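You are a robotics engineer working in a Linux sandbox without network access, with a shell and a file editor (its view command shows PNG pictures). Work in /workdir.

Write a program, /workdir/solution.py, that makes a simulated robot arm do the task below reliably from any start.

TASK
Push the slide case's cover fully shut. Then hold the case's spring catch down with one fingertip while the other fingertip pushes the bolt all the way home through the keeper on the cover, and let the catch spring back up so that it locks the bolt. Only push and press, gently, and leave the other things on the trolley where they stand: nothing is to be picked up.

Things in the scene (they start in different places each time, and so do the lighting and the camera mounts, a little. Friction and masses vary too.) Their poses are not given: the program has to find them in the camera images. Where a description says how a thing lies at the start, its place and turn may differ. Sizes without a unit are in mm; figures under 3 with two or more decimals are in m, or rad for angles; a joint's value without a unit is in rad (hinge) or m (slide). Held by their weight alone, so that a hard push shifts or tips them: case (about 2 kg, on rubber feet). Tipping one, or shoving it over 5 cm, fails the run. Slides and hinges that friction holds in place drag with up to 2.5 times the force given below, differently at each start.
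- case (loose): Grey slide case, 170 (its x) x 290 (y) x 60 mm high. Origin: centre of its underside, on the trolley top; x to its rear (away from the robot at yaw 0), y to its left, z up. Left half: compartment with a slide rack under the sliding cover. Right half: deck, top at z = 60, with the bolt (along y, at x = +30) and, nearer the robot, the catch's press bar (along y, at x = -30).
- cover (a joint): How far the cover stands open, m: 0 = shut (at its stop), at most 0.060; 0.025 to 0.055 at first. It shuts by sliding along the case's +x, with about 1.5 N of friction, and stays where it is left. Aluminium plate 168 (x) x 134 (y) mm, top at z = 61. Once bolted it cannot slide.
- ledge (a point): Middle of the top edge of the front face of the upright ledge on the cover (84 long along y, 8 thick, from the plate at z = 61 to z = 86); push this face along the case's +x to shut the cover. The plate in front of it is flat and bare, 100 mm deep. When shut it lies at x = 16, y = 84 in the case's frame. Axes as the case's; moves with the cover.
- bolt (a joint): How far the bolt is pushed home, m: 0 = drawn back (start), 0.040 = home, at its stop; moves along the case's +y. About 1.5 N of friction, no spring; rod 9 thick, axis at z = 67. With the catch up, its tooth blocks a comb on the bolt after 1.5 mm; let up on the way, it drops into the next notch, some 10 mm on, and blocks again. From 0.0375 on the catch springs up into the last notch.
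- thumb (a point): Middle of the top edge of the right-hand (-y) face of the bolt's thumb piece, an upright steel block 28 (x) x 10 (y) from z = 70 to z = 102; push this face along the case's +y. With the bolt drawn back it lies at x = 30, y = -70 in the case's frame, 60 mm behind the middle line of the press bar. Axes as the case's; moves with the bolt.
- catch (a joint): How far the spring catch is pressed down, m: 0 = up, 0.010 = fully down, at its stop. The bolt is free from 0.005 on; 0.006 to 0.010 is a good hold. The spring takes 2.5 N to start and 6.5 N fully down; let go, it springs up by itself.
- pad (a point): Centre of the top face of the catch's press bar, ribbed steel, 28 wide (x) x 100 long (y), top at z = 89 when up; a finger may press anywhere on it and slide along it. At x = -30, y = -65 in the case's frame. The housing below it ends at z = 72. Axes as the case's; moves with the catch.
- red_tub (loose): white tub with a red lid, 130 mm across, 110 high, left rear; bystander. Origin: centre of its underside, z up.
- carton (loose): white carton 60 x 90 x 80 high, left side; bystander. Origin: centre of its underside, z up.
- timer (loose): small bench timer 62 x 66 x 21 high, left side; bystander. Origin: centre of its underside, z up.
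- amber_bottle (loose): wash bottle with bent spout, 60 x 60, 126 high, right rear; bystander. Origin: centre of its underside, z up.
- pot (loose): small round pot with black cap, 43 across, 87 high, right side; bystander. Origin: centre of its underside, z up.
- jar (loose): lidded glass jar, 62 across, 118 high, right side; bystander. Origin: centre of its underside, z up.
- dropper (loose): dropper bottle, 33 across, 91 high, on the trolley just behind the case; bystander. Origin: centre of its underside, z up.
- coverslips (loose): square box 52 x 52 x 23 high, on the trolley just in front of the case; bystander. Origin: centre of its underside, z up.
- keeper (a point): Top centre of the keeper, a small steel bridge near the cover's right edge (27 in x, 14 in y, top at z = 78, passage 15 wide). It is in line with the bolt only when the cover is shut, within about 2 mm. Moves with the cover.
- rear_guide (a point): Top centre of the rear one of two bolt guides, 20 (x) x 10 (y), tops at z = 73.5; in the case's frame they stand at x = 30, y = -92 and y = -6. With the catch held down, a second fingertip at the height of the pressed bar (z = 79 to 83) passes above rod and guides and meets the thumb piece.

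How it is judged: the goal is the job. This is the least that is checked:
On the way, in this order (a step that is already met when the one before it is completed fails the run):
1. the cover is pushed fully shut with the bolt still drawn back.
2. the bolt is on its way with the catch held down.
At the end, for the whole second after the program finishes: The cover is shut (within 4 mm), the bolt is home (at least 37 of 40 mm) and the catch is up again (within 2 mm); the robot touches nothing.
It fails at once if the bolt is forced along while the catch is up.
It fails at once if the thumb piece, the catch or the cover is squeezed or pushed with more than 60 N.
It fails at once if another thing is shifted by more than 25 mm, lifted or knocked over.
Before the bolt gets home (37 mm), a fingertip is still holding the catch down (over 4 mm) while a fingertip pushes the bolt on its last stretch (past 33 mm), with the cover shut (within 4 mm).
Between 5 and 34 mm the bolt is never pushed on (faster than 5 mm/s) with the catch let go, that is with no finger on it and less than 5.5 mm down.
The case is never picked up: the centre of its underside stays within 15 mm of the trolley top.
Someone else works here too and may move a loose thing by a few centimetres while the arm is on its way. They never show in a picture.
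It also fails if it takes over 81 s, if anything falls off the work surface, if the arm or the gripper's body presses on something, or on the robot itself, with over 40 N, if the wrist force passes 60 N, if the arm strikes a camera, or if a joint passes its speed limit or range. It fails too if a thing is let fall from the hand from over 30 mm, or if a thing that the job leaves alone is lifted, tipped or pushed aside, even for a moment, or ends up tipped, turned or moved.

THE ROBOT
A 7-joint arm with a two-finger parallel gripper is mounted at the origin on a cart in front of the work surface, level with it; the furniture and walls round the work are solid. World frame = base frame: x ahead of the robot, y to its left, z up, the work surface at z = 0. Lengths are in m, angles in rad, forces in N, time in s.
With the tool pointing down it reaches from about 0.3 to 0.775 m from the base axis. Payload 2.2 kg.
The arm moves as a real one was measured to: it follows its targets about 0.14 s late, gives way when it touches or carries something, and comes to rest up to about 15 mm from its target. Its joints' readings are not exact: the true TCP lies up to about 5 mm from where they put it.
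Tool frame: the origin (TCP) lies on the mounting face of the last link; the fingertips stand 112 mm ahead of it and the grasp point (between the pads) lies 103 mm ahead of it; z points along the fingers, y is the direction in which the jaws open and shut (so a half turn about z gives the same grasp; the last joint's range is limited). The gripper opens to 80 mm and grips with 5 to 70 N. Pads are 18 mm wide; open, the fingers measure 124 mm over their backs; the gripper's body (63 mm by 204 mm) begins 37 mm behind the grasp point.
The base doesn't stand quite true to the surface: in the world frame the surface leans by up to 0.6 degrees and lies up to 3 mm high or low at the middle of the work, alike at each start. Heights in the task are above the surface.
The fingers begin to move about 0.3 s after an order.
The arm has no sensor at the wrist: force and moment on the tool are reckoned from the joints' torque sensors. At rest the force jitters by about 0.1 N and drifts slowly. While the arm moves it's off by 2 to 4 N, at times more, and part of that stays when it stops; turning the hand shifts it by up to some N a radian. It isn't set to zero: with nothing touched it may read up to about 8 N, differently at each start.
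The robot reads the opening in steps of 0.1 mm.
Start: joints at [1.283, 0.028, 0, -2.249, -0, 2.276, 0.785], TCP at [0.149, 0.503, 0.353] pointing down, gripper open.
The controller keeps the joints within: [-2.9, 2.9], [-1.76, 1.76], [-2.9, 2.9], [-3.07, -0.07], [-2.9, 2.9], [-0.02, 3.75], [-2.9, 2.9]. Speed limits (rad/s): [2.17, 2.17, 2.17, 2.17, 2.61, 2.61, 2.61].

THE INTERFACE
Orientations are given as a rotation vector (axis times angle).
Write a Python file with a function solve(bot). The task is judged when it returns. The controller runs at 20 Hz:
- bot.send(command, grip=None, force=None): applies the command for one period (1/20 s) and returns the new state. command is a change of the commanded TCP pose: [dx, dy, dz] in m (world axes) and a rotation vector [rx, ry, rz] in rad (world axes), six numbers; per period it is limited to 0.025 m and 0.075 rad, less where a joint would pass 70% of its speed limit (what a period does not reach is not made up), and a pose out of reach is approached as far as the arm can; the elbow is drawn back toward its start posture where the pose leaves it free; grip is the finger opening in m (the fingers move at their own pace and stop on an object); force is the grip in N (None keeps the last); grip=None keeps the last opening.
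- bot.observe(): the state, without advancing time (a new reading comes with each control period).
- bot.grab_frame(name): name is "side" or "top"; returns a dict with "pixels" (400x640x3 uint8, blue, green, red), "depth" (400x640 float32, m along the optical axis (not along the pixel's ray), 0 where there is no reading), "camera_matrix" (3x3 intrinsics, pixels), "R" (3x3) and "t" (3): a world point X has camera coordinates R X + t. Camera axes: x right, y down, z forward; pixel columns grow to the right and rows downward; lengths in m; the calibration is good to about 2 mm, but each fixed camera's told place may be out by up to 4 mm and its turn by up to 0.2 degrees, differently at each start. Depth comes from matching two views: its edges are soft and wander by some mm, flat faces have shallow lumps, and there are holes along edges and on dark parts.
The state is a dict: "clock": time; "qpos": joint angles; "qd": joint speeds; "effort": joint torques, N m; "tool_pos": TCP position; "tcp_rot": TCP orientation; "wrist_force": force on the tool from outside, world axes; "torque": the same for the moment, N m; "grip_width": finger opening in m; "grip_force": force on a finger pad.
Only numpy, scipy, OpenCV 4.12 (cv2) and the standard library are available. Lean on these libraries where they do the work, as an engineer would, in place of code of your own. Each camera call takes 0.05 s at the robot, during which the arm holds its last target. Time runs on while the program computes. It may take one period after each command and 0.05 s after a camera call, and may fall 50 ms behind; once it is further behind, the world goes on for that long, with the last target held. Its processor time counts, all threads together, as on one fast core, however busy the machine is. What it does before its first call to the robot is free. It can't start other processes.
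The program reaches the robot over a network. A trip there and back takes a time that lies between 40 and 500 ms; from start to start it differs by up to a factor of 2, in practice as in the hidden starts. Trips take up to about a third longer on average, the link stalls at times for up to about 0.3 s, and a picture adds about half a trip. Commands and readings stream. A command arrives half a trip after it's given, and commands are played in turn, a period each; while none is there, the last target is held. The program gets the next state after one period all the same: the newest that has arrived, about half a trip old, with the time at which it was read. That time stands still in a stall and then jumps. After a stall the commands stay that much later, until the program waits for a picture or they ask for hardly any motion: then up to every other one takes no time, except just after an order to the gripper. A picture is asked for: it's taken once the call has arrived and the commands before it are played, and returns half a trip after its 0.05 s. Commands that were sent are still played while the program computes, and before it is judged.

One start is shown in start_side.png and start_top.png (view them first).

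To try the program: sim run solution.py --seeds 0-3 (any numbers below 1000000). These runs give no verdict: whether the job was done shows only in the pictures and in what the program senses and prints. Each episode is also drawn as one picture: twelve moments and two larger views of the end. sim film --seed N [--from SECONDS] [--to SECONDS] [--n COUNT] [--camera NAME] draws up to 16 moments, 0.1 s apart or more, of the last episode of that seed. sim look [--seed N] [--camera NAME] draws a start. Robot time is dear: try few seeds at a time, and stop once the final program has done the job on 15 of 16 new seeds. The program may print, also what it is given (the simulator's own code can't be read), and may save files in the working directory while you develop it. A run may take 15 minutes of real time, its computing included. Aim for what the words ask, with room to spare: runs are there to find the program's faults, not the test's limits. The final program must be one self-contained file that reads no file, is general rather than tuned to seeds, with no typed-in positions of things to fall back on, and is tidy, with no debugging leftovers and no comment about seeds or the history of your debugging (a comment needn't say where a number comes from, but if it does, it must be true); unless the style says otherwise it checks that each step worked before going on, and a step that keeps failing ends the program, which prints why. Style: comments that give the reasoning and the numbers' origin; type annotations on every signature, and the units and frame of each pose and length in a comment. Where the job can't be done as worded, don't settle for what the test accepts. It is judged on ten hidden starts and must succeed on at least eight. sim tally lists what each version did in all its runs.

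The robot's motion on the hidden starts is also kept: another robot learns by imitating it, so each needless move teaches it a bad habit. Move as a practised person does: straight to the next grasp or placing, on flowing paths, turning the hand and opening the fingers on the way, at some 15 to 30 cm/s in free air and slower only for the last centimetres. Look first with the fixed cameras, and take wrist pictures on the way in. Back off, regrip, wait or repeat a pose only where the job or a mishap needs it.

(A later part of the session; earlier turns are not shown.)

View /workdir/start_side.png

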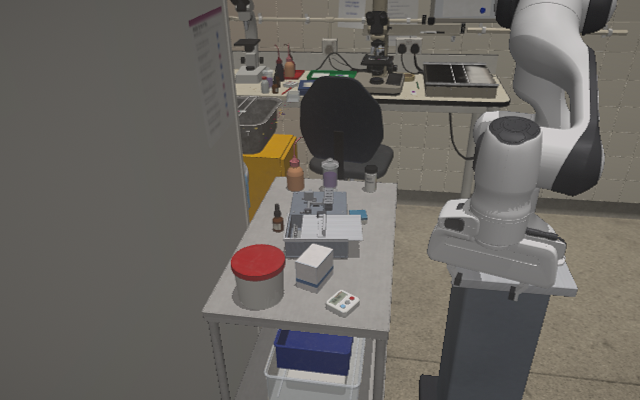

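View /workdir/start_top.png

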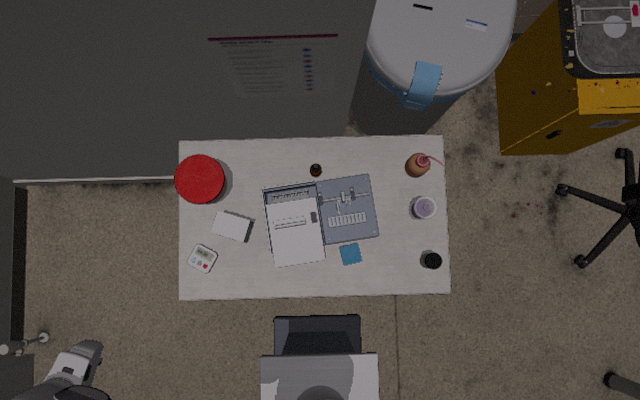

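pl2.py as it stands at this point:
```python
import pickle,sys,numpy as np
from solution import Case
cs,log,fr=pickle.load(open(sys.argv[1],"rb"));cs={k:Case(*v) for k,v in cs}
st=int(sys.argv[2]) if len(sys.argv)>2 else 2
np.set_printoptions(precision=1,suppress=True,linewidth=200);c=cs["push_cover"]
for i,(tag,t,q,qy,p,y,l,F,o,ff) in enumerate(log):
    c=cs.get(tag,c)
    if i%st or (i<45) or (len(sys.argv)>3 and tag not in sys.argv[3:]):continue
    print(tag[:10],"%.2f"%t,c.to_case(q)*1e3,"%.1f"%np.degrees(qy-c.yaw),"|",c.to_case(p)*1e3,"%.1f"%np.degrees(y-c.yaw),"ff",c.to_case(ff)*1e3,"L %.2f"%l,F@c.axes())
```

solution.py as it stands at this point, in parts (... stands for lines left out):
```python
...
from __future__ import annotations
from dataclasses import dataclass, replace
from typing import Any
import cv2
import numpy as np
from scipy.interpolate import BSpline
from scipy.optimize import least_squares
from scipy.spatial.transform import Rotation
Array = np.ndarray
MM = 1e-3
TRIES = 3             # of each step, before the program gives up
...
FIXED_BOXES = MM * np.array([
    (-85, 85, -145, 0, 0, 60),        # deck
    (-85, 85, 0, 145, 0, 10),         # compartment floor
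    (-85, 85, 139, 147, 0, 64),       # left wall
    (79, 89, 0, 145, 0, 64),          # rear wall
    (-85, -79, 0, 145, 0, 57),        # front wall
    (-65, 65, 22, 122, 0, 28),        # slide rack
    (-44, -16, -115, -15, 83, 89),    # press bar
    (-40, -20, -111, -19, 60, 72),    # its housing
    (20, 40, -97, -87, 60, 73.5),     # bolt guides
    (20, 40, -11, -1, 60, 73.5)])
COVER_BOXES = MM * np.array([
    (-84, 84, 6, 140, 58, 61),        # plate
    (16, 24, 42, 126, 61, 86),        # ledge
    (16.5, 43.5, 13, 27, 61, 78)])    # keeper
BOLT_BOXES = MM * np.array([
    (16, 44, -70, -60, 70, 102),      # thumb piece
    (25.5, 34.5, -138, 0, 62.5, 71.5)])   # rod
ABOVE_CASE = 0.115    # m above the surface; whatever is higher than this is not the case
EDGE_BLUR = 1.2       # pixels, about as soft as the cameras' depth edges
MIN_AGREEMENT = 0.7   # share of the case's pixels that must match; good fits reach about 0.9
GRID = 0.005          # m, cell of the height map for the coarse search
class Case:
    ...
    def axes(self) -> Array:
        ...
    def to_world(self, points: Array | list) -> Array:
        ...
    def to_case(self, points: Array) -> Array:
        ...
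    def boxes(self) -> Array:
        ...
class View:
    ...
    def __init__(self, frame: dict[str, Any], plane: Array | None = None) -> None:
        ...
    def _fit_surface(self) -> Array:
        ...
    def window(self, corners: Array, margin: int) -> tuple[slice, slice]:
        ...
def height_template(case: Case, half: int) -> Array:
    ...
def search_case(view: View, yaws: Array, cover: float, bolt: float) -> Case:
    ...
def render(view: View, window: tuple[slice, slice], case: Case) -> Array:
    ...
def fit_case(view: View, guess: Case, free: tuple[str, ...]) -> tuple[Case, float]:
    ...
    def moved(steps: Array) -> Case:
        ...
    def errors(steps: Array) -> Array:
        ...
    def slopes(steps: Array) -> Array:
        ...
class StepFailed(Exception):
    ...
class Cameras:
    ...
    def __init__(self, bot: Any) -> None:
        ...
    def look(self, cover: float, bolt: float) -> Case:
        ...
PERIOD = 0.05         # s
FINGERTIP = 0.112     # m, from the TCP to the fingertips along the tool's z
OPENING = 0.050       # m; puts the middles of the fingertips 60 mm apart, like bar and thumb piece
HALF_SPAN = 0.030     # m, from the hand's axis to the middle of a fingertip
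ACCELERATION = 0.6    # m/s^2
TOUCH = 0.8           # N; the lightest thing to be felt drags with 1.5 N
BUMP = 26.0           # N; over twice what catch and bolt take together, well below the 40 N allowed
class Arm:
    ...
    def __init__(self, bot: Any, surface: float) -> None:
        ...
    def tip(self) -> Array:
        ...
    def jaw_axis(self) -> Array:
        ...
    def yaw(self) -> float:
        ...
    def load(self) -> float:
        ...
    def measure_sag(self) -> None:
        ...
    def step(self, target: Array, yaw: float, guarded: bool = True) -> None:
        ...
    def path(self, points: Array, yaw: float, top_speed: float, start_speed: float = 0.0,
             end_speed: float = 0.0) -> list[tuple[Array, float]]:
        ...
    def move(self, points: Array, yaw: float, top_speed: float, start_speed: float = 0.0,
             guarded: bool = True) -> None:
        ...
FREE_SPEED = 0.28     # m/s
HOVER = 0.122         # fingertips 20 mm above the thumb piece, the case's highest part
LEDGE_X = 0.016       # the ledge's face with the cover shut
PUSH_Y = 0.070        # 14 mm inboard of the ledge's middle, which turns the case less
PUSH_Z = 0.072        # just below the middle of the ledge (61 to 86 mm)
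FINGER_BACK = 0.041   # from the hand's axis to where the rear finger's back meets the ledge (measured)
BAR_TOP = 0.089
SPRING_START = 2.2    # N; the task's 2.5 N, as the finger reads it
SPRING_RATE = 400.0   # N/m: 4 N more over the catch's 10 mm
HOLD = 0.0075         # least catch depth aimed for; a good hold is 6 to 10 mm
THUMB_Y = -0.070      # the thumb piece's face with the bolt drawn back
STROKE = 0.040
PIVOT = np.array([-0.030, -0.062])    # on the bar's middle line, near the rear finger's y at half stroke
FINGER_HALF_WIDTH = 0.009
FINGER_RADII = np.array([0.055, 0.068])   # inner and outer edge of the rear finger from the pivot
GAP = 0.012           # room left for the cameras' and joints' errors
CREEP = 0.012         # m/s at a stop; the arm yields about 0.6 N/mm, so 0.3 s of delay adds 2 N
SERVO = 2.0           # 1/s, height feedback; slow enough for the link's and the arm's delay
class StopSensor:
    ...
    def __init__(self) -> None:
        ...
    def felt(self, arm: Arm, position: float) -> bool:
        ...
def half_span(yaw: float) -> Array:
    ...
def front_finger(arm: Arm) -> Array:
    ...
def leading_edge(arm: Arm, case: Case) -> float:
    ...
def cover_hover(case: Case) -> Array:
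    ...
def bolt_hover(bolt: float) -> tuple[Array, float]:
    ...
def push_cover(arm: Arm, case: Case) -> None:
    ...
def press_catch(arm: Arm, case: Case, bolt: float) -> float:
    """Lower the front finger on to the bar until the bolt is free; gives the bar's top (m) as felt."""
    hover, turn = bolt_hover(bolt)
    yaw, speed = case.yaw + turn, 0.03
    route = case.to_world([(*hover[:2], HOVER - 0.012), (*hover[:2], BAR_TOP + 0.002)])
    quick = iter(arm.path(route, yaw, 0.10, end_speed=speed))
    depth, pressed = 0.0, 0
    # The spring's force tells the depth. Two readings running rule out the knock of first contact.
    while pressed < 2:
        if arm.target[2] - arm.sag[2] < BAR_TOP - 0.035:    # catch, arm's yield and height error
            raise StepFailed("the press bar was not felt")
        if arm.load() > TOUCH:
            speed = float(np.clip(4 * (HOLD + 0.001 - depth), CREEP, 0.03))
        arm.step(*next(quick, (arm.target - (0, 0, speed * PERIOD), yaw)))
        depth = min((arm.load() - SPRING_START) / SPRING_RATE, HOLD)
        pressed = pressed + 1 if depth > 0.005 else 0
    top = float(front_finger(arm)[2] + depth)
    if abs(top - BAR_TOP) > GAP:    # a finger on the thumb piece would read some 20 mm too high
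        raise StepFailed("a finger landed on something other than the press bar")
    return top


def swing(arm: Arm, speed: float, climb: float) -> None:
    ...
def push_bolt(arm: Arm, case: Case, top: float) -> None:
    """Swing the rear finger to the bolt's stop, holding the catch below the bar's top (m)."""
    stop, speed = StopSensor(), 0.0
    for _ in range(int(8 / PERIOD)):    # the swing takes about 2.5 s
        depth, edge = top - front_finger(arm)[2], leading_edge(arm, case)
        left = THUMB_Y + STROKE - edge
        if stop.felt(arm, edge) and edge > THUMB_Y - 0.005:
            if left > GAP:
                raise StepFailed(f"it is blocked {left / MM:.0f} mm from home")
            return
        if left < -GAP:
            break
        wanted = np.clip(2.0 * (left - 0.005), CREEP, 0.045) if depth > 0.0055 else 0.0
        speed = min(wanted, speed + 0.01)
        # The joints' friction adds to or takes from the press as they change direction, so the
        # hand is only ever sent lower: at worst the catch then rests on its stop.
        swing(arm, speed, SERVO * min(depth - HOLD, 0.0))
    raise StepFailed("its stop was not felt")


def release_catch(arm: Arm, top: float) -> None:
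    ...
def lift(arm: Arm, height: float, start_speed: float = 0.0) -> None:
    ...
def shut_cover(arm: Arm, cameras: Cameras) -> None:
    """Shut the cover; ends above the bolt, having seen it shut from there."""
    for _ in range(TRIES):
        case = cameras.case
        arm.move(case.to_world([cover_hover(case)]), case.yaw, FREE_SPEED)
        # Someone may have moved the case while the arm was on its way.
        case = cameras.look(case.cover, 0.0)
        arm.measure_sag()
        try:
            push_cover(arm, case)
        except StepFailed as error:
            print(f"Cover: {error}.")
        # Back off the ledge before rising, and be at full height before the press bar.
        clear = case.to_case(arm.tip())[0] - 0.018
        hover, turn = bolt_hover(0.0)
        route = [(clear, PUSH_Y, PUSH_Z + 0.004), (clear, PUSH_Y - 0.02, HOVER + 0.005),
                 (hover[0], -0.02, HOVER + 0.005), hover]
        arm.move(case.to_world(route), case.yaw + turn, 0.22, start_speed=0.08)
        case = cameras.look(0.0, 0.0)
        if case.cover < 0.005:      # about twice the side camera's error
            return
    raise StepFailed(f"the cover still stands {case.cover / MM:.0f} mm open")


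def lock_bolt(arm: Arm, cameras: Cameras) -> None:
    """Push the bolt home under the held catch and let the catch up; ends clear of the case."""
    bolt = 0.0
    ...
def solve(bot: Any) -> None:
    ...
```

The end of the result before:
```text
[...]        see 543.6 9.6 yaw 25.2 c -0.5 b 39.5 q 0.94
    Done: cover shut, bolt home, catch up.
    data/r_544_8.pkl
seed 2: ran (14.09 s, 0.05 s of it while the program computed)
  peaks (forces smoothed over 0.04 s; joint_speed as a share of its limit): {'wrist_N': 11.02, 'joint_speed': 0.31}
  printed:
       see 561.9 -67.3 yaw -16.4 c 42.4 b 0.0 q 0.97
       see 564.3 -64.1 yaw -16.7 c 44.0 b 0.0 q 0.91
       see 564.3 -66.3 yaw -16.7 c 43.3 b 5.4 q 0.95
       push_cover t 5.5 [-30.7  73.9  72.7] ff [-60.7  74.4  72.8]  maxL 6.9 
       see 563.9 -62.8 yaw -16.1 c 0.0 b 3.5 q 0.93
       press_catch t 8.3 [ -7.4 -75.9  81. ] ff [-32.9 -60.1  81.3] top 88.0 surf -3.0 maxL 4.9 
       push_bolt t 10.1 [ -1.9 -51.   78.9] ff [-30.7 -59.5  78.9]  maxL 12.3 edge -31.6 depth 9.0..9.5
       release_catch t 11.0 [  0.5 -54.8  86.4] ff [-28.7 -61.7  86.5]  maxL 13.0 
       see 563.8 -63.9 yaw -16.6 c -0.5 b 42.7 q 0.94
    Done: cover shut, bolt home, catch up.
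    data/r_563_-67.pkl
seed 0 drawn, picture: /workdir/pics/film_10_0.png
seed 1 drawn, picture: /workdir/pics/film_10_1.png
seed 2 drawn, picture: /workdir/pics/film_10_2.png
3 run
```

```bash
cd /workdir; python3 pl2.py data/r_544_8.pkl 2 | tail -n +17; python3 pl2.py data/r_563_-67.pkl 2 push_bolt release_catch; sim film --seed 1 --from 4 --to 13 --n 16 --camera side
cat > ends.py <<'E'
import pickle,sys,numpy as np,cv2
from solution import *
ims=[]
for p in sys.argv[1:]:
    cs,log,fr=pickle.load(open(p,"rb"));c=Case(*cs[-1][1]);row=[]
    for f in (fr[-2],fr[-1]):
        q=f["camera_matrix"]@(f["R"]@c.to_world([0.01,-0.0,.075])+f["t"]);q=q[:2]/q[2]
        row.append(cv2.resize(cv2.getRectSubPix(f["pixels"],(72,60),tuple(q)),None,fx=6,fy=6,interpolation=cv2.INTER_CUBIC))
    ims.append(np.hstack(row))
if len(ims)%2: ims.append(ims[0]*0)
cv2.imwrite("a.png",cv2.convertScaleAbs(np.vstack([np.hstack(ims[i:i+2]) for i in range(0,len(ims),2)]),alpha=1.3))
E
python3 ends.py data/r_493_-52.pkl data/r_544_8.pkl data/r_563_-67.pkl
```

View /workdir/a.png

```text
push_cover 4.85 [-22.5  70.1  70.2] 0.0 | [-47.7  71.1  72.7] 0.8 ff [-77.7  70.7  72.7] L 3.56 [-1.2  1.7  2.5]
push_cover 4.95 [-21.3  70.1  70. ] 0.0 | [-42.   71.1  72.7] 0.9 ff [-72.   70.6  72.8] L 3.50 [-1.7  1.1  1.2]
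push_cover 5.05 [-20.1  70.1  69.9] 0.0 | [-36.5  71.1  72.7] 0.9 ff [-66.5  70.6  72.6] L 3.60 [-1.3  2.1  2.5]
push_cover 5.15 [-18.9  70.1  69.7] 0.0 | [-32.4  71.1  72.6] 0.9 ff [-62.4  70.6  72.5] L 3.62 [-0.5  2.5  3.6]
push_cover 5.25 [-17.7  70.1  69.6] 0.0 | [-30.   71.2  72.5] 0.8 ff [-60.   70.8  72.3] L 3.59 [-0.6  3.1  3.3]
push_cover 5.35 [-16.5  70.1  69.5] 0.0 | [-28.6  71.3  72.5] 0.7 ff [-58.6  70.9  72.3] L 3.57 [-0.8  2.6  3.3]
push_cover 5.45 [-15.3  70.1  69.5] 0.0 | [-27.5  71.4  72.4] 0.6 ff [-57.4  71.1  72.2] L 3.56 [-1.5  2.1  3.5]
push_cover 5.55 [-14.1  70.1  69.4] 0.0 | [-26.3  71.5  72.4] 0.5 ff [-56.3  71.3  72.2] L 3.57 [-1.1  2.2  3.2]
push_cover 5.65 [-12.9  70.1  69.3] 0.0 | [-25.2  71.5  72.4] 0.4 ff [-55.2  71.3  72.1] L 3.58 [-2.   2.5  3. ]
push_cover 5.75 [-11.7  70.1  69.2] 0.0 | [-23.9  71.6  72.4] 0.4 ff [-53.9  71.4  72.1] L 3.59 [-1.7  2.2  3.6]
push_cover 5.85 [-10.5  70.1  69.2] 0.0 | [-22.7  71.6  72.4] 0.4 ff [-52.7  71.4  72.1] L 3.61 [-2.2  1.9  3.3]
push_cover 5.95 [-9.3 70.1 69.1] 0.0 | [-22.2  71.5  72.3] 0.4 ff [-52.2  71.3  72.1] L 7.09 [-5.1  3.4  6.3]
free 6.05 [-19.2  69.5  72.6] -0.6 | [-22.1  71.6  72.4] 0.4 ff [-52.1  71.3  72.2] L 8.48 [-6.2  3.3  7.5]
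free 6.15 [-30.1  66.1  83.7] -2.4 | [-22.1  71.6  72.4] 0.4 ff [-52.1  71.3  72.3] L 9.66 [-7.2  3.7  8.5]
free 6.25 [-33.3  58.8 102.7] -5.0 | [-22.2  71.5  72.4] 0.3 ff [-52.2  71.3  72.3] L 8.71 [-6.2  5.9  9.1]
free 6.35 [-29.4  45.1 118.1] -8.4 | [-22.8  71.1  72.7] -0.4 ff [-52.8  71.3  72.7] L 0.00 [ 0.2  3.2 -0.3]
free 6.45 [-21.3  26.7 124.4] -12.1 | [-23.5  66.9  76.3] -2.2 ff [-53.4  68.1  76.3] L 0.00 [ 2.6  3.4 -1. ]
free 6.55 [-12.    7.5 125.2] -16.1 | [-25.   58.8  87.1] -4.8 ff [-54.8  61.3  87.1] L 0.00 [ 3.7  3.6 -1.4]
free 6.65 [ -5.2 -12.6 124.6] -20.1 | [-23.8  46.1 102.9] -8.0 ff [-53.5  50.3 102.8] L 0.00 [2.7 3.4 0.5]
free 6.75 [ -0.9 -33.4 123.5] -23.9 | [-19.5  29.  117.1] -11.6 ff [-48.9  35.  116.8] L 0.00 [1.4 1.8 0.7]
free 6.85 [  1.3 -52.8 122.3] -27.2 | [-14.8   9.9 126.4] -15.4 ff [-43.7  17.9 125.9] L 0.00 [2.2 3.  0. ]
free 6.95 [  2.1 -66.7 121.2] -29.8 | [-11.1 -10.  131. ] -19.1 ff [-39.5  -0.2 130.4] L 0.00 [2.1 2.4 2. ]
free 7.05 [  2.2 -75.1 120.5] -31.6 | [ -8.4 -30.6 131. ] -22.6 ff [-36.1 -19.1 130.5] L 0.00 [ 2.4  0.3 -0.4]
free 7.15 [  2.2 -77.9 120.2] -32.2 | [ -6.7 -49.9 128.1] -25.6 ff [-33.7 -36.9 127.6] L 0.00 [1.5 1.1 0.4]
press_catc 7.55 [  2.1 -78.1 117.9] -32.7 | [ -2.9 -80.2 118.2] -31.3 ff [-28.5 -64.6 117.9] L 0.00 [0.  1.7 0.6]
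press_catc 7.65 [  1.8 -77.3 110.8] -32.6 | [ -2.5 -80.1 118.4] -31.4 ff [-28.1 -64.4 118.2] L 0.00 [0.3 1.3 0.7]
press_catc 7.75 [  1.6 -76.9 101.9] -32.4 | [ -2.2 -79.8 118.5] -31.4 ff [-27.8 -64.1 118.2] L 0.00 [0.5 0.7 1.3]
press_catc 7.85 [  1.5 -76.8  94.6] -32.2 | [ -1.9 -78.4 117.3] -31.4 ff [-27.5 -62.8 117.1] L 0.00 [0.8 0.9 1.6]
press_catc 7.95 [  1.5 -76.8  91.1] -32.2 | [ -2.4 -76.2 113. ] -31.2 ff [-28.  -60.7 113.1] L 0.00 [ 1.4 -0.9  2.1]
press_catc 8.05 [  1.5 -76.8  88.1] -32.2 | [ -3.  -74.9 105.9] -31.2 ff [-28.6 -59.3 106.1] L 0.00 [1.1 0.4 1.9]
press_catc 8.14 [  1.5 -76.8  85.1] -32.2 | [ -3.6 -74.4  98.6] -31.2 ff [-29.3 -58.9  98.8] L 0.00 [2.4 1.1 1.9]
press_catc 8.25 [  1.5 -76.8  82.1] -32.2 | [ -4.4 -74.3  91.5] -31.2 ff [-30.  -58.7  91.8] L 0.00 [1.3 1.8 0.8]
press_catc 8.35 [  1.5 -76.8  79.1] -32.2 | [ -4.7 -74.2  87.3] -31.2 ff [-30.3 -58.7  87.6] L 2.37 [0.2 0.3 3.1]
press_catc 8.45 [  1.5 -76.8  76.2] -32.2 | [ -4.7 -74.2  85.9] -31.3 ff [-30.3 -58.7  86.3] L 2.85 [-0.1  1.1  3.6]
press_catc 8.55 [  1.5 -76.8  73.5] -32.2 | [ -4.7 -74.3  85.7] -31.4 ff [-30.3 -58.6  86. ] L 2.96 [-0.6  1.2  4.6]
press_catc 8.65 [  1.5 -76.8  70.9] -32.2 | [ -4.7 -74.3  84.9] -31.4 ff [-30.3 -58.6  85.2] L 3.31 [-0.9  1.2  4.8]
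press_catc 8.75 [  1.5 -76.8  68.7] -32.2 | [ -4.7 -74.3  83.2] -31.5 ff [-30.3 -58.6  83.5] L 3.99 [-0.7  1.3  5.4]
press_catc 8.85 [  1.5 -76.8  67.3] -32.2 | [ -4.7 -74.3  81.1] -31.5 ff [-30.3 -58.6  81.4] L 4.81 [-0.9  1.5  6.5]
push_bolt 8.95 [  1.9 -76.1  67.2] -30.8 | [ -4.7 -74.3  79.3] -31.6 ff [-30.2 -58.6  79.6] L 5.52 [-1.3  1.5  6.8]
push_bolt 9.05 [  2.8 -74.6  67.2] -27.5 | [ -4.7 -74.3  78.1] -31.6 ff [-30.2 -58.6  78.3] L 6.02 [-1.   1.1  7. ]
push_bolt 9.15 [  3.7 -72.6  67.2] -23.2 | [ -4.6 -74.3  77.7] -31.5 ff [-30.1 -58.7  77.9] L 8.65 [-2.9  0.7  9.9]
push_bolt 9.25 [  4.5 -70.5  67.2] -18.9 | [ -4.2 -73.8  77.6] -30.4 ff [-30.  -58.6  77.8] L 10.85 [-3.6  1.9 11.9]
push_bolt 9.35 [  5.2 -68.3  67.2] -14.6 | [ -3.2 -72.5  77.5] -27.6 ff [-29.7 -58.6  77.7] L 13.26 [-4.7  3.2 14.3]
push_bolt 9.45 [  5.7 -66.1  67.2] -10.3 | [ -2.  -70.7  77.5] -23.9 ff [-29.4 -58.6  77.7] L 12.96 [-4.2  1.4 13.4]
push_bolt 9.55 [  6.  -63.9  67.2] -6.0 | [ -0.8 -68.8  77.5] -19.9 ff [-29.  -58.6  77.8] L 14.94 [-4.4  2.8 13.7]
push_bolt 9.65 [  6.1 -61.6  67.2] -1.7 | [  0.2 -67.   77.5] -15.9 ff [-28.7 -58.8  77.7] L 16.02 [-5.4  3.4 15.3]
push_bolt 9.75 [  6.1 -59.4  67.2] 2.6 | [  1.2 -65.2  77.5] -11.8 ff [-28.2 -59.1  77.7] L 16.52 [-6.8  5.  16.2]
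push_bolt 9.85 [  5.9 -57.2  67.2] 6.9 | [  2.  -63.3  77.4] -7.6 ff [-27.8 -59.4  77.7] L 16.58 [-7.5  4.4 14.8]
push_bolt 9.95 [  5.6 -55.   67.2] 11.1 | [  2.6 -61.4  77.5] -3.3 ff [-27.4 -59.7  77.8] L 16.24 [-6.2  3.8 13.4]
push_bolt 10.05 [  5.2 -53.3  67.2] 14.5 | [  3.1 -59.5  77.5] 0.9 ff [-26.9 -60.   77.8] L 16.08 [-4.2  3.5 14.3]
push_bolt 10.15 [  4.8 -51.9  67.2] 17.1 | [  3.8 -57.7  77.5] 5.1 ff [-26.1 -60.4  77.8] L 16.05 [-3.2  3.2 14.8]
push_bolt 10.25 [  4.5 -51.1  67.2] 18.9 | [  4.2 -56.   77.5] 8.9 ff [-25.4 -60.7  77.8] L 15.65 [-3.2  3.3 12.6]
push_bolt 10.35 [  4.3 -50.5  67.2] 20.1 | [  4.4 -54.6  77.5] 12.2 ff [-24.9 -61.   77.8] L 14.75 [-3.2  3.1 13.5]
push_bolt 10.45 [  4.1 -49.9  67.2] 21.2 | [  4.4 -53.6  77.6] 14.7 ff [-24.6 -61.2  77.8] L 14.55 [-2.1  3.8 14.1]
push_bolt 10.55 [  3.9 -49.4  67.2] 22.4 | [  4.4 -52.8  77.6] 16.5 ff [-24.4 -61.3  77.8] L 14.40 [-1.8  4.4 13.2]
push_bolt 10.65 [  3.7 -48.8  67.2] 23.5 | [  4.4 -52.2  77.6] 17.9 ff [-24.2 -61.4  77.8] L 14.22 [-1.6  4.  12.8]
push_bolt 10.75 [  3.4 -48.3  67.2] 24.6 | [  4.4 -51.9  77.6] 19.0 ff [-23.9 -61.7  77.9] L 16.78 [ 0.2  1.8 10.6]
push_bolt 10.85 [  3.2 -47.7  67.2] 25.8 | [  4.9 -52.4  77.8] 20.0 ff [-23.3 -62.7  78. ] L 15.87 [2.9 1.  7.1]
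release_ca 10.95 [  3.5 -48.4  69.2] 24.5 | [  5.2 -52.9  77.8] 20.9 ff [-22.8 -63.7  77.9] L 17.14 [3.7 0.4 5.6]
release_ca 11.05 [  4.2 -50.2  73.2] 20.6 | [  5.6 -53.5  77.9] 21.9 ff [-22.3 -64.8  78. ] L 17.21 [5.2 0.1 4.7]
release_ca 11.15 [  4.9 -52.1  77.2] 16.8 | [  5.8 -53.9  77.9] 22.5 ff [-21.9 -65.4  78. ] L 16.62 [4.5 0.7 4.3]
release_ca 11.25 [  4.9 -52.1  81.2] 16.8 | [  5.8 -54.1  78. ] 22.0 ff [-22.1 -65.3  78. ] L 10.38 [2.8 1.  6.5]
release_ca 11.35 [  4.9 -52.1  85.2] 16.8 | [  6.1 -54.9  78.6] 20.4 ff [-22.1 -65.3  78.6] L 5.92 [4.  1.5 4.9]
release_ca 11.45 [  4.9 -52.1  89.2] 16.8 | [  6.5 -55.7  79.8] 18.9 ff [-21.9 -65.5  79.7] L 5.46 [2.7 1.8 5.3]
release_ca 11.55 [  4.9 -52.1  93.2] 16.8 | [  6.8 -56.2  81.4] 18.3 ff [-21.7 -65.6  81.3] L 4.84 [1.7 2.7 4.6]
release_ca 11.65 [  4.9 -52.1  97.2] 16.8 | [  6.9 -56.3  83.3] 18.1 ff [-21.7 -65.7  83.2] L 4.07 [1.5 2.5 3.2]
release_ca 11.75 [  4.9 -52.1 101.2] 16.8 | [  6.9 -56.4  85.8] 18.0 ff [-21.6 -65.7  85.7] L 3.08 [1.8 3.1 1.5]
free 11.85 [  4.9 -52.1 107.7] 16.8 | [  6.9 -56.4  88.5] 18.0 ff [-21.6 -65.7  88.5] L 1.05 [1.2 1.8 0.2]
free 11.95 [  4.9 -52.1 119.6] 16.8 | [  7.6 -56.5  90.7] 18.0 ff [-20.9 -65.8  90.7] L 0.00 [ 2.7  1.3 -1. ]
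free 12.05 [  4.9 -52.1 132.8] 16.8 | [  7.9 -56.2  93.1] 18.1 ff [-20.6 -65.5  93. ] L 0.00 [ 2.6  1.1 -0.9]
free 12.15 [  4.9 -52.1 140.9] 16.8 | [  7.9 -56.1  97.9] 18.0 ff [-20.6 -65.3  97.9] L 0.00 [ 3.1  1.5 -1.4]
free 12.25 [  4.9 -52.1 143.6] 16.8 | [  7.9 -56.2 107.4] 17.9 ff [-20.7 -65.4 107.4] L 0.00 [ 3.   2.4 -0.8]
push_bolt 8.43 [  0.1 -74.8  68.5] -30.8 | [ -7.4 -75.9  79.4] -31.8 ff [-32.9 -60.1  79.8] L 5.47 [-1.8 -1.9  6. ]
push_bolt 8.53 [  1.  -73.3  68.5] -27.5 | [ -7.4 -75.9  78.3] -31.8 ff [-32.9 -60.1  78.7] L 5.89 [-1.8 -2.5  6.1]
push_bolt 8.62 [  1.9 -71.2  68.5] -23.2 | [ -7.4 -75.8  77.9] -31.5 ff [-32.9 -60.1  78.3] L 6.04 [-2.  -3.4  6.5]
push_bolt 8.72 [  2.8 -69.1  68.5] -18.9 | [ -6.9 -74.9  78. ] -29.8 ff [-32.9 -60.   78.4] L 6.01 [-1.8 -3.3  5.5]
push_bolt 8.82 [  3.4 -67.   68.5] -14.6 | [ -6.  -73.2  78.4] -26.7 ff [-32.8 -59.8  78.7] L 5.88 [-1.  -3.3  6.1]
push_bolt 8.93 [  3.9 -64.8  68.5] -10.3 | [ -5.  -71.1  78.8] -22.8 ff [-32.6 -59.5  79. ] L 5.78 [-0.8 -2.7  5.1]
push_bolt 9.03 [  4.2 -62.6  68.5] -6.0 | [ -4.2 -68.9  78.8] -18.7 ff [-32.6 -59.3  79. ] L 7.60 [-2.4 -3.5  5.8]
push_bolt 9.12 [  4.3 -60.3  68.5] -1.7 | [ -3.6 -66.8  78.7] -14.6 ff [-32.6 -59.2  79. ] L 7.63 [-1.9 -3.2  5.7]
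push_bolt 9.22 [  4.3 -58.1  68.5] 2.6 | [ -3.1 -64.5  78.7] -10.4 ff [-32.6 -59.1  78.9] L 7.66 [-2.2 -3.6  5.2]
push_bolt 9.32 [  4.1 -55.8  68.5] 6.9 | [ -2.8 -62.2  78.7] -6.1 ff [-32.6 -59.   78.9] L 7.67 [-2.1 -2.8  6. ]
push_bolt 9.43 [  3.8 -53.9  68.5] 10.7 | [ -2.4 -59.9  78.7] -1.9 ff [-32.4 -58.9  78.9] L 7.71 [-1.8 -2.8  6.3]
push_bolt 9.53 [  3.5 -52.3  68.5] 13.7 | [ -2.1 -57.6  78.7] 2.3 ff [-32.1 -58.8  78.8] L 7.74 [-1.9 -3.8  5.9]
push_bolt 9.62 [  3.2 -51.3  68.5] 15.8 | [ -2.  -55.4  78.7] 6.3 ff [-31.9 -58.7  78.8] L 7.75 [-2.2 -1.7  7.3]
push_bolt 9.72 [  3.  -50.7  68.5] 17.0 | [ -2.1 -53.5  78.8] 9.7 ff [-31.7 -58.6  78.9] L 7.85 [-0.7 -1.6  6.4]
push_bolt 9.82 [  2.9 -50.1  68.5] 18.2 | [ -2.2 -52.1  78.8] 12.3 ff [-31.5 -58.5  78.9] L 7.61 [-2.2 -1.4  6.2]
push_bolt 9.93 [  2.7 -49.5  68.5] 19.3 | [ -2.2 -51.1  78.9] 14.2 ff [-31.3 -58.5  78.9] L 7.62 [-2.5 -2.2  4.9]
push_bolt 10.03 [  2.5 -49.   68.5] 20.5 | [ -2.3 -50.5  78.8] 15.5 ff [-31.2 -58.5  78.9] L 12.10 [-0.9 -3.   5.8]
push_bolt 10.12 [  2.3 -48.4  68.5] 21.6 | [ -1.9 -51.   78.9] 16.4 ff [-30.7 -59.5  78.9] L 12.31 [ 0.3 -2.7  4.4]
release_ca 10.22 [  2.9 -50.3  72.5] 17.8 | [ -1.6 -51.6  78.9] 17.4 ff [-30.2 -60.5  78.9] L 12.81 [ 0.6 -2.9  4.5]
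release_ca 10.32 [  3.5 -52.2  76.5] 14.0 | [ -1.2 -52.2  78.9] 18.2 ff [-29.7 -61.5  79. ] L 11.46 [ 0.2 -1.8  3.8]
release_ca 10.43 [  3.7 -53.2  80.5] 12.1 | [ -1.1 -52.2  79. ] 17.9 ff [-29.7 -61.4  79. ] L 8.06 [-0.8 -2.8  3.9]
release_ca 10.53 [  3.7 -53.2  84.5] 12.1 | [ -0.7 -53.   79.2] 16.4 ff [-29.5 -61.5  79.3] L 5.73 [-3.  -1.8  4.7]
release_ca 10.62 [  3.7 -53.2  88.5] 12.1 | [ -0.1 -54.1  79.6] 14.5 ff [-29.1 -61.6  79.6] L 5.61 [-3.1 -1.2  4.9]
release_ca 10.72 [  3.7 -53.2  92.5] 12.1 | [  0.1 -54.6  80.2] 13.7 ff [-29.  -61.7  80.3] L 5.32 [-2.8 -0.1  4.4]
release_ca 10.82 [  3.7 -53.2  96.5] 12.1 | [  0.3 -54.7  82.1] 13.4 ff [-28.9 -61.7  82.2] L 4.55 [-3.  -1.3  3.4]
release_ca 10.93 [  3.7 -53.2 100.5] 12.1 | [  0.4 -54.8  84.9] 13.3 ff [-28.8 -61.7  85. ] L 3.42 [-2.2 -1.3  1.8]
picture: /workdir/pics/part_0_1.png
```

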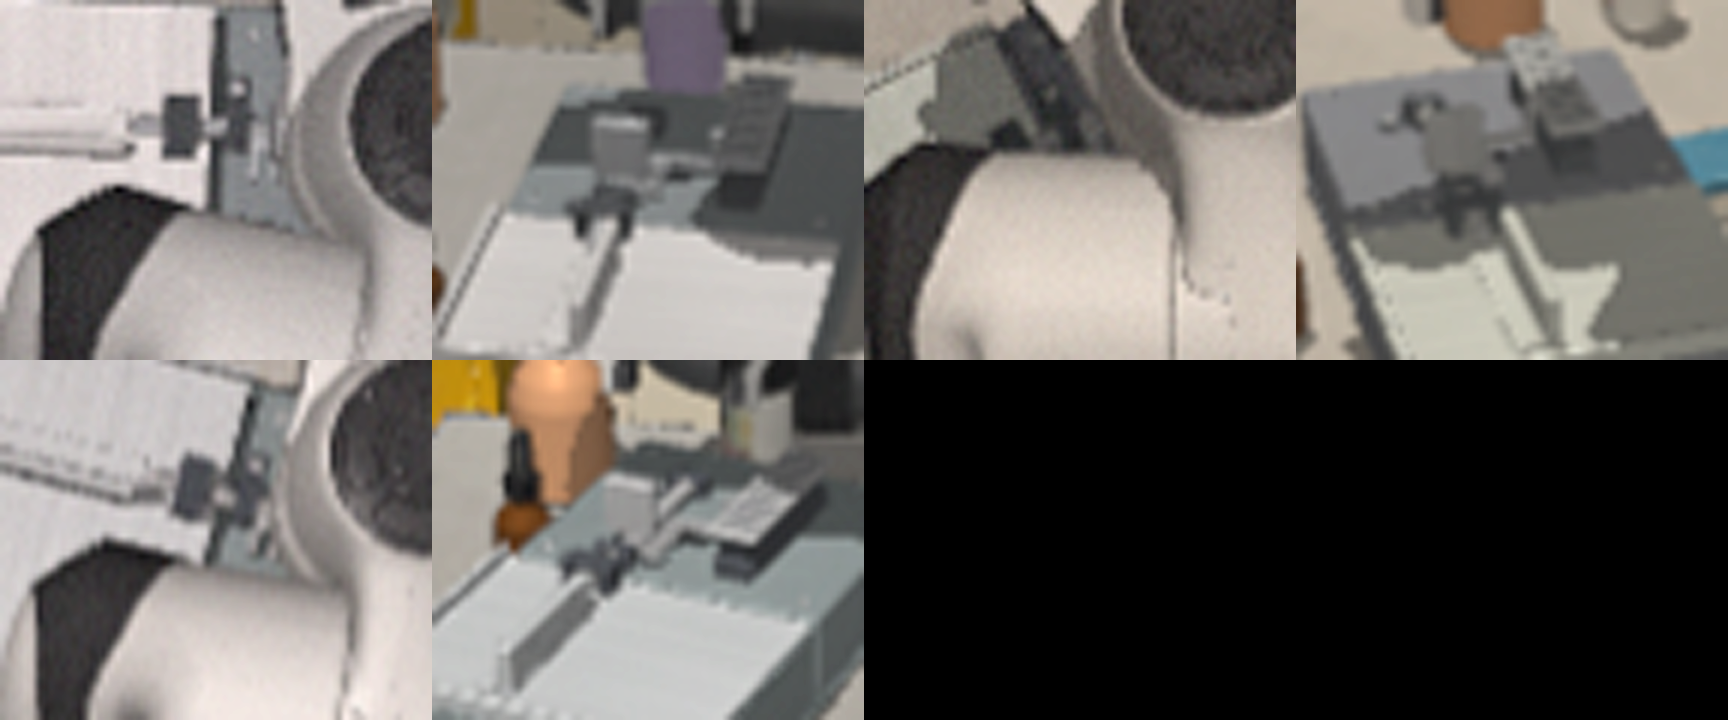

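```bash
cd /workdir; python3 - <<'E'
s=open("solution.py").read()
def rep(a,b):
    global s
    assert a in s,a
    s=s.replace(a,b)
rep("speed = float(np.clip(4 * (HOLD + 0.001 - depth), CREEP, 0.03))","speed = SERVO * (HOLD + 0.002 - max(depth, 0.0))    # aims past HOLD so as not to crawl")
rep("stop, speed = StopSensor(), 0.0\n","stop, speed, start = StopSensor(), 0.0, leading_edge(arm, case)\n")
rep("and edge > THUMB_Y - 0.005:","and edge > start + 0.005:   # at first it stands while the press builds up")
rep('''        try:
            push_cover(arm, case)
        except StepFailed as error:
            print(f"Cover: {error}.")
        # Back off the ledge before rising, and be at full height before the press bar.
        clear = case.to_case(arm.tip())[0] - 0.018
        hover, turn = bolt_hover(0.0)
        route = [(clear, PUSH_Y, PUSH_Z + 0.004), (clear, PUSH_Y - 0.02, HOVER + 0.005),
                 (hover[0], -0.02, HOVER + 0.005), hover]
        arm.move(case.to_world(route), case.yaw + turn, 0.22, start_speed=0.08)
''','''        hover, turn = bolt_hover(0.0)
        try:
            push_cover(arm, case)
            # Back off the ledge before rising, and be at full height before the press bar.
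            clear = case.to_case(arm.tip())[0] - 0.018
            route = [(clear, PUSH_Y, PUSH_Z + 0.004), (clear, PUSH_Y - 0.02, HOVER + 0.005),
                     (hover[0], -0.02, HOVER + 0.005), hover]
            arm.move(case.to_world(route), case.yaw + turn, 0.22, start_speed=0.08)
        except StepFailed as error:
            print(f"Cover: {error}.")
            lift(arm, HOVER)
            arm.move(case.to_world([hover]), case.yaw + turn, FREE_SPEED)
''')
open("solution.py","w").write(s)
E
cat solution.py hook.py > dev.py; sim run dev.py --seeds 3-8
```

```text
seed 3: ran (14.84 s, 0.12 s of it while the program computed)
  peaks (forces smoothed over 0.04 s; joint_speed as a share of its limit): {'wrist_N': 8.7, 'joint_speed': 0.42}
  printed:
       see 580.3 -57.2 yaw 13.6 c 28.1 b 0.0 q 0.99
       see 578.5 -54.3 yaw 13.7 c 26.9 b 0.0 q 0.90
       see 578.7 -53.0 yaw 13.0 c 27.6 b 7.6 q 0.92
       push_cover t 5.6 [-23.8  72.6  72.4] ff [-53.8  72.3  72.2]  maxL 5.6 
       see 579.4 -52.5 yaw 13.3 c -0.9 b 4.0 q 0.93
       press_catch t 8.6 [ -4.4 -74.1  77.1] ff [-29.9 -58.3  77.4] top 83.1 surf 2.0 maxL 4.5 
       push_bolt t 11.1 [  4.8 -49.8  73.2] ff [-22.5 -62.3  73.4]  maxL 10.9 edge -25.9 depth 7.3..9.8
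       release_catch t 11.8 [  6.9 -53.3  80.1] ff [-21.1 -64.1  80.1]  maxL 12.0 
       see 578.0 -55.1 yaw 13.1 c -4.2 b 48.0 q 0.93
    Done: cover shut, bolt home, catch up.
    data/r_579_-54.pkl
seed 4: ran (15.21 s, 0.11 s of it while the program computed)
  peaks (forces smoothed over 0.04 s; joint_speed as a share of its limit): {'wrist_N': 9.65, 'joint_speed': 0.25}
  printed:
       see 530.8 -37.5 yaw -33.2 c 44.2 b 0.0 q 0.98
       see 536.6 -43.5 yaw -32.3 c 43.1 b 0.0 q 0.93
       see 536.5 -43.7 yaw -32.6 c 42.2 b 10.2 q 0.95
       push_cover t 5.9 [-27.4  73.3  72.6] ff [-57.4  73.7  72.8]  maxL 6.6 
       see 537.6 -43.0 yaw -32.7 c 1.6 b -0.2 q 0.97
       press_catch t 8.9 [-12.  -78.5  81.8] ff [-37.5 -62.7  82. ] top 87.8 surf -3.0 maxL 4.5 
       push_bolt t 11.2 [-10.1 -49.   80.4] ff [-37.6 -61.   80.1]  maxL 10.5 edge -25.5 depth 6.4..7.7
       release_catch t 12.0 [ -7.8 -52.7  86. ] ff [-35.9 -63.3  85.8]  maxL 10.7 
       see 537.4 -42.8 yaw -33.4 c 2.0 b 40.6 q 0.96
    Done: cover shut, bolt home, catch up.
    data/r_533_-40.pkl
seed 5: ran (15.24 s, 0.1 s of it while the program computed)
  peaks (forces smoothed over 0.04 s; joint_speed as a share of its limit): {'wrist_N': 16.04, 'joint_speed': 0.34}
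  printed:
       see 476.2 1.9 yaw 0.5 c 28.7 b 0.0 q 0.98
       see 475.7 1.6 yaw 1.8 c 24.7 b 0.0 q 0.91
       see 475.0 0.4 yaw 1.4 c 24.9 b 3.0 q 0.93
       push_cover t 5.8 [-25.5  72.6  72.6] ff [-55.5  73.   72.5]  maxL 9.0 
       see 475.8 0.4 yaw 1.9 c -1.8 b 0.3 q 0.95
       press_catch t 8.7 [ -7.  -74.9  81.4] ff [-32.5 -59.1  81.7] top 87.8 surf -3.0 maxL 4.6 
       push_bolt t 11.0 [  0.6 -48.7  79.2] ff [-27.  -60.5  79.3]  maxL 12.3 edge -25.6 depth 8.4..8.7
       release_catch t 11.8 [  3.  -52.6  85.7] ff [-25.  -63.3  85.6]  maxL 13.5 
       see 475.8 3.0 yaw 2.0 c -0.8 b 43.1 q 0.95
    Done: cover shut, bolt home, catch up.
    data/r_475_0.pkl
seed 6: ran (15.06 s, 0.09 s of it while the program computed)
  peaks (forces smoothed over 0.04 s; joint_speed as a share of its limit): {'wrist_N': 11.21, 'joint_speed': 0.38}
  printed:
       see 521.5 -93.7 yaw -6.7 c 55.9 b 0.0 q 0.97
       see 520.8 -95.4 yaw -7.3 c 56.6 b 0.0 q 0.92
       see 519.9 -96.4 yaw -7.1 c 55.2 b 6.8 q 0.91
       push_cover t 5.7 [-25.9  72.6  72. ] ff [-55.9  72.9  71.8]  maxL 5.2 
       see 521.2 -95.7 yaw -7.2 c 2.9 b -5.5 q 0.92
       press_catch t 8.6 [ -6.7 -75.5  79.2] ff [-32.3 -60.   79.5] top 85.5 surf -0.5 maxL 4.6 
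       push_bolt t 11.2 [  1.3 -48.   77.9] ff [-25.8 -61.   78. ]  maxL 11.4 edge -23.5 depth 7.4..7.8
       release_catch t 12.0 [  3.7 -51.6  83.4] ff [-24.  -63.1  83.3]  maxL 12.3 
       see 520.3 -97.0 yaw -7.2 c 3.9 b 48.3 q 0.92
    Done: cover shut, bolt home, catch up.
    data/r_520_-95.pkl
seed 7: ran (14.67 s)
  peaks (forces smoothed over 0.04 s; joint_speed as a share of its limit): {'wrist_N': 11.82, 'joint_speed': 0.3}
  printed:
       see 525.5 -63.2 yaw -24.3 c 34.3 b 0.0 q 0.98
       see 525.0 -67.9 yaw -24.6 c 34.1 b 0.0 q 0.94
       see 524.9 -68.8 yaw -24.8 c 34.4 b 4.3 q 0.96
       push_cover t 5.5 [-30.3  74.2  72.4] ff [-60.3  74.7  72.6]  maxL 7.1 
       see 524.8 -68.4 yaw -24.8 c -0.4 b 6.2 q 0.95
       press_catch t 8.4 [-10.1 -76.7  81.8] ff [-35.6 -61.   82.1] top 87.9 surf -3.0 maxL 4.5 
       push_bolt t 10.8 [ -7.8 -47.3  80.4] ff [-35.6 -58.6  80.2]  maxL 10.3 edge -24.6 depth 6.7..7.7
       release_catch t 11.6 [ -5.5 -51.2  86. ] ff [-33.9 -60.9  85.9]  maxL 10.6 
       see 524.8 -68.5 yaw -24.6 c 0.6 b 43.0 q 0.96
    Done: cover shut, bolt home, catch up.
    data/r_525_-66.pkl
seed 8: stopped at 4.94 s: the program stopped with an error, or used up its computing time (4.94 s, 0.42 s of it while the program computed)
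  peaks (forces smoothed over 0.04 s; joint_speed as a share of its limit): {'wrist_N': 1.15, 'joint_speed': 0.36}
  printed:
    Traceback (most recent call last):
      File "/workdir/dev.py", line 586, in solve
        n="data/r_%d_%d.pkl"%(_cases[0][1][0]*1e3,_cases[0][1][1]*1e3);print(n)
                              ~~~~~~^^^
    IndexError: list index out of range
       see 572.5 20.8 yaw 1.8 c 51.1 b 0.0 q 0.97
       see 575.6 17.3 yaw 1.3 c 54.1 b 0.0 q 0.82
       see 571.1 149.7 yaw -16.3 c 21.2 b -50.6 q 0.25
       see 568.0 153.0 yaw -15.1 c 32.5 b -45.2 q 0.25
       see 572.3 149.3 yaw -12.3 c 19.3 b -40.6 q 0.24
    Stopped: the side camera does not show the case.
seed 3 drawn, picture: /workdir/pics/film_16_3.png
seed 4 drawn, picture: /workdir/pics/film_16_4.png
seed 5 drawn, picture: /workdir/pics/film_16_5.png
seed 6 drawn, picture: /workdir/pics/film_16_6.png
seed 7 drawn, picture: /workdir/pics/film_16_7.png
seed 8 drawn, picture: /workdir/pics/film_16_8.png
6 run
```

View /workdir/pics/film_16_8.png

```bash
cd /workdir; sed -i 's|n="data/r_%d_%d.pkl"%(_cases\[0\]\[1\]\[0\]\*1e3,_cases\[0\]\[1\]\[1\]\*1e3)|n="data/r_%d.pkl"%(abs(_fr[0]["t"][0])*1e6)|' hook.py; cat solution.py hook.py > dev.py; sim run dev.py --seeds 8;  python3 pl2.py data/r_520_-95.pkl 2 push_bolt
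```

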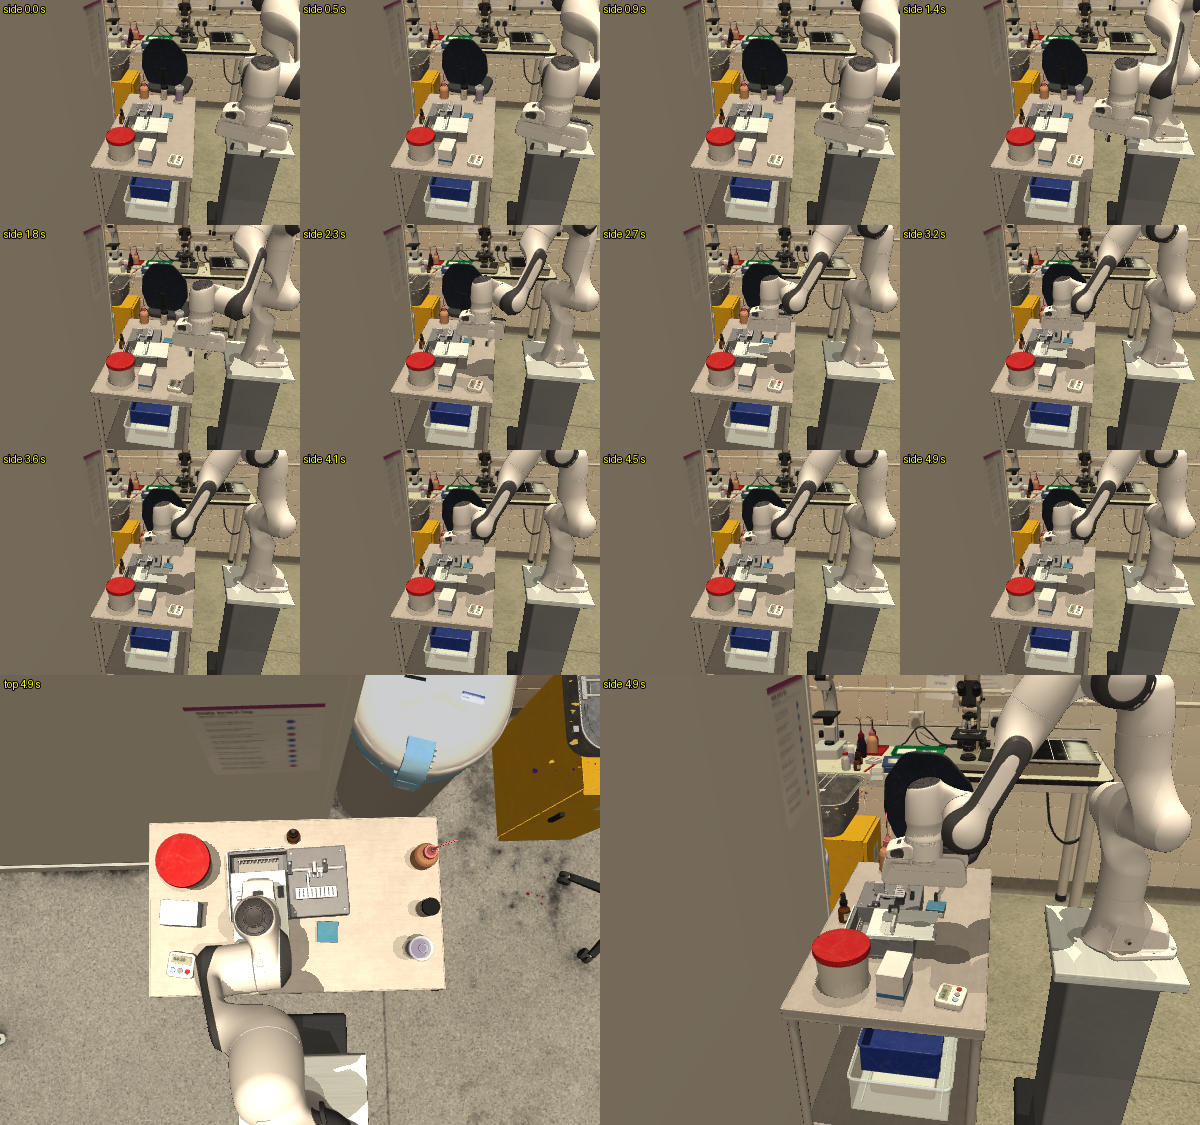

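```text
seed 8: ran (6.13 s, 0.31 s of it while the program computed)
  peaks (forces smoothed over 0.04 s; joint_speed as a share of its limit): {'wrist_N': 1.15, 'joint_speed': 0.36}
  printed:
       see 572.5 20.8 yaw 1.8 c 51.1 b 0.0 q 0.97
       see 575.6 17.3 yaw 1.3 c 54.1 b 0.0 q 0.82
       see 571.1 149.7 yaw -16.3 c 21.2 b -50.6 q 0.25
       see 568.0 153.0 yaw -15.1 c 32.5 b -45.2 q 0.25
       see 572.5 150.4 yaw -16.8 c 33.5 b -39.6 q 0.25
    Stopped: the side camera does not show the case.
    data/r_8476.pkl
seed 8 drawn, picture: /workdir/pics/film_17_8.png
1 run
push_bolt 8.66 [  0.5 -75.6  69. ] -31.8 | [ -6.7 -75.5  78.8] -31.3 ff [-32.3 -60.   79.1] L 4.75 [-2.6 -0.1  6. ]
push_bolt 8.76 [  1.1 -74.5  68.8] -29.4 | [ -6.7 -75.6  78.1] -31.3 ff [-32.3 -60.   78.4] L 5.00 [-2.5 -0.3  6.5]
push_bolt 8.86 [  2.1 -72.6  68.8] -25.3 | [ -6.7 -75.5  77.7] -31.4 ff [-32.3 -59.9  78. ] L 5.19 [-3.1 -1.6  6.7]
push_bolt 8.96 [  3.  -70.5  68.8] -21.0 | [ -6.5 -75.2  77.4] -30.8 ff [-32.3 -59.9  77.7] L 5.29 [-2.9 -1.3  6.5]
push_bolt 9.06 [  3.7 -68.4  68.8] -16.7 | [ -5.8 -73.9  77.4] -28.3 ff [-32.2 -59.7  77.7] L 5.29 [-1.8 -1.4  6. ]
push_bolt 9.16 [  4.3 -66.2  68.8] -12.4 | [ -4.8 -71.9  77.5] -24.7 ff [-32.  -59.3  77.8] L 5.26 [-2.9 -2.7  5.4]
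push_bolt 9.26 [  4.7 -64.   68.8] -8.1 | [ -3.8 -69.6  77.7] -20.7 ff [-31.8 -59.   77.9] L 5.22 [-1.6 -3.5  5.4]
push_bolt 9.36 [  4.9 -61.8  68.8] -3.8 | [ -2.9 -67.2  77.7] -16.6 ff [-31.6 -58.7  78. ] L 5.20 [-2.  -3.4  4.8]
push_bolt 9.46 [  5.  -59.5  68.7] 0.5 | [ -2.2 -64.8  77.8] -12.3 ff [-31.5 -58.4  78. ] L 7.89 [-2.7 -3.8  5. ]
push_bolt 9.56 [  4.9 -57.3  68.7] 4.8 | [ -1.9 -62.9  77.6] -8.3 ff [-31.6 -58.5  77.9] L 8.07 [-3.1 -2.5  8.3]
push_bolt 9.66 [  4.6 -55.1  68.7] 8.9 | [ -1.5 -60.8  77.6] -4.1 ff [-31.4 -58.7  77.8] L 8.10 [-3.8 -1.5  8. ]
push_bolt 9.76 [  4.3 -53.4  68.7] 12.3 | [ -1.1 -58.8  77.6] 0.1 ff [-31.1 -58.8  77.8] L 8.19 [-3.  -2.2  6.5]
push_bolt 9.86 [  4.  -52.1  68.7] 14.8 | [ -0.7 -56.8  77.6] 4.2 ff [-30.6 -59.   77.8] L 8.13 [-2.9 -1.2  5.2]
push_bolt 9.96 [  3.7 -51.2  68.7] 16.6 | [ -0.4 -55.   77.6] 7.9 ff [-30.1 -59.1  77.8] L 8.10 [-4.1 -1.1  5.2]
push_bolt 10.06 [  3.6 -50.6  68.7] 17.7 | [ -0.1 -53.6  77.7] 10.9 ff [-29.6 -59.3  77.9] L 8.05 [-4.2  0.3  5.5]
push_bolt 10.16 [  3.4 -50.1  68.7] 18.8 | [  0.1 -52.6  77.7] 13.2 ff [-29.2 -59.4  77.9] L 8.00 [-4.2 -1.2  6.9]
push_bolt 10.26 [  3.2 -49.5  68.7] 20.0 | [  0.2 -51.8  77.7] 14.8 ff [-28.8 -59.5  77.9] L 7.99 [-3.6 -1.6  5.6]
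push_bolt 10.36 [  3.  -48.9  68.7] 21.1 | [  0.3 -51.2  77.8] 16.1 ff [-28.5 -59.6  77.9] L 7.98 [-4.7 -1.9  6.3]
push_bolt 10.46 [  2.7 -48.4  68.7] 22.3 | [  0.4 -50.7  77.8] 17.3 ff [-28.3 -59.6  77.9] L 7.97 [-4.8 -2.   6. ]
push_bolt 10.56 [  2.5 -47.8  68.7] 23.4 | [  0.5 -50.2  77.8] 18.5 ff [-28.  -59.7  77.9] L 7.97 [-4.6 -1.9  6.3]
push_bolt 10.66 [  2.3 -47.3  68.7] 24.6 | [  0.5 -49.7  77.8] 19.6 ff [-27.7 -59.8  77.9] L 7.97 [-5.3 -2.   6.8]
push_bolt 10.76 [  2.  -46.7  68.7] 25.7 | [  0.6 -49.3  77.8] 20.8 ff [-27.4 -59.9  78. ] L 7.97 [-6.3 -2.2  6.6]
push_bolt 10.86 [  1.7 -46.2  68.7] 26.9 | [  0.7 -48.8  77.8] 21.9 ff [-27.1 -60.   78. ] L 7.97 [-5.5 -2.   6.5]
push_bolt 10.96 [  1.5 -45.7  68.7] 28.0 | [  0.8 -48.3  77.8] 23.0 ff [-26.9 -60.1  78. ] L 7.96 [-5.9 -2.3  5.7]
push_bolt 11.06 [  1.2 -45.2  68.7] 29.2 | [  0.8 -47.9  77.9] 24.2 ff [-26.5 -60.2  78. ] L 7.96 [-5.6 -2.6  5.7]
push_bolt 11.16 [  0.9 -44.6  68.7] 30.3 | [  1.1 -47.8  77.9] 25.2 ff [-26.1 -60.6  78. ] L 10.74 [-2.9 -3.3  4.3]
```

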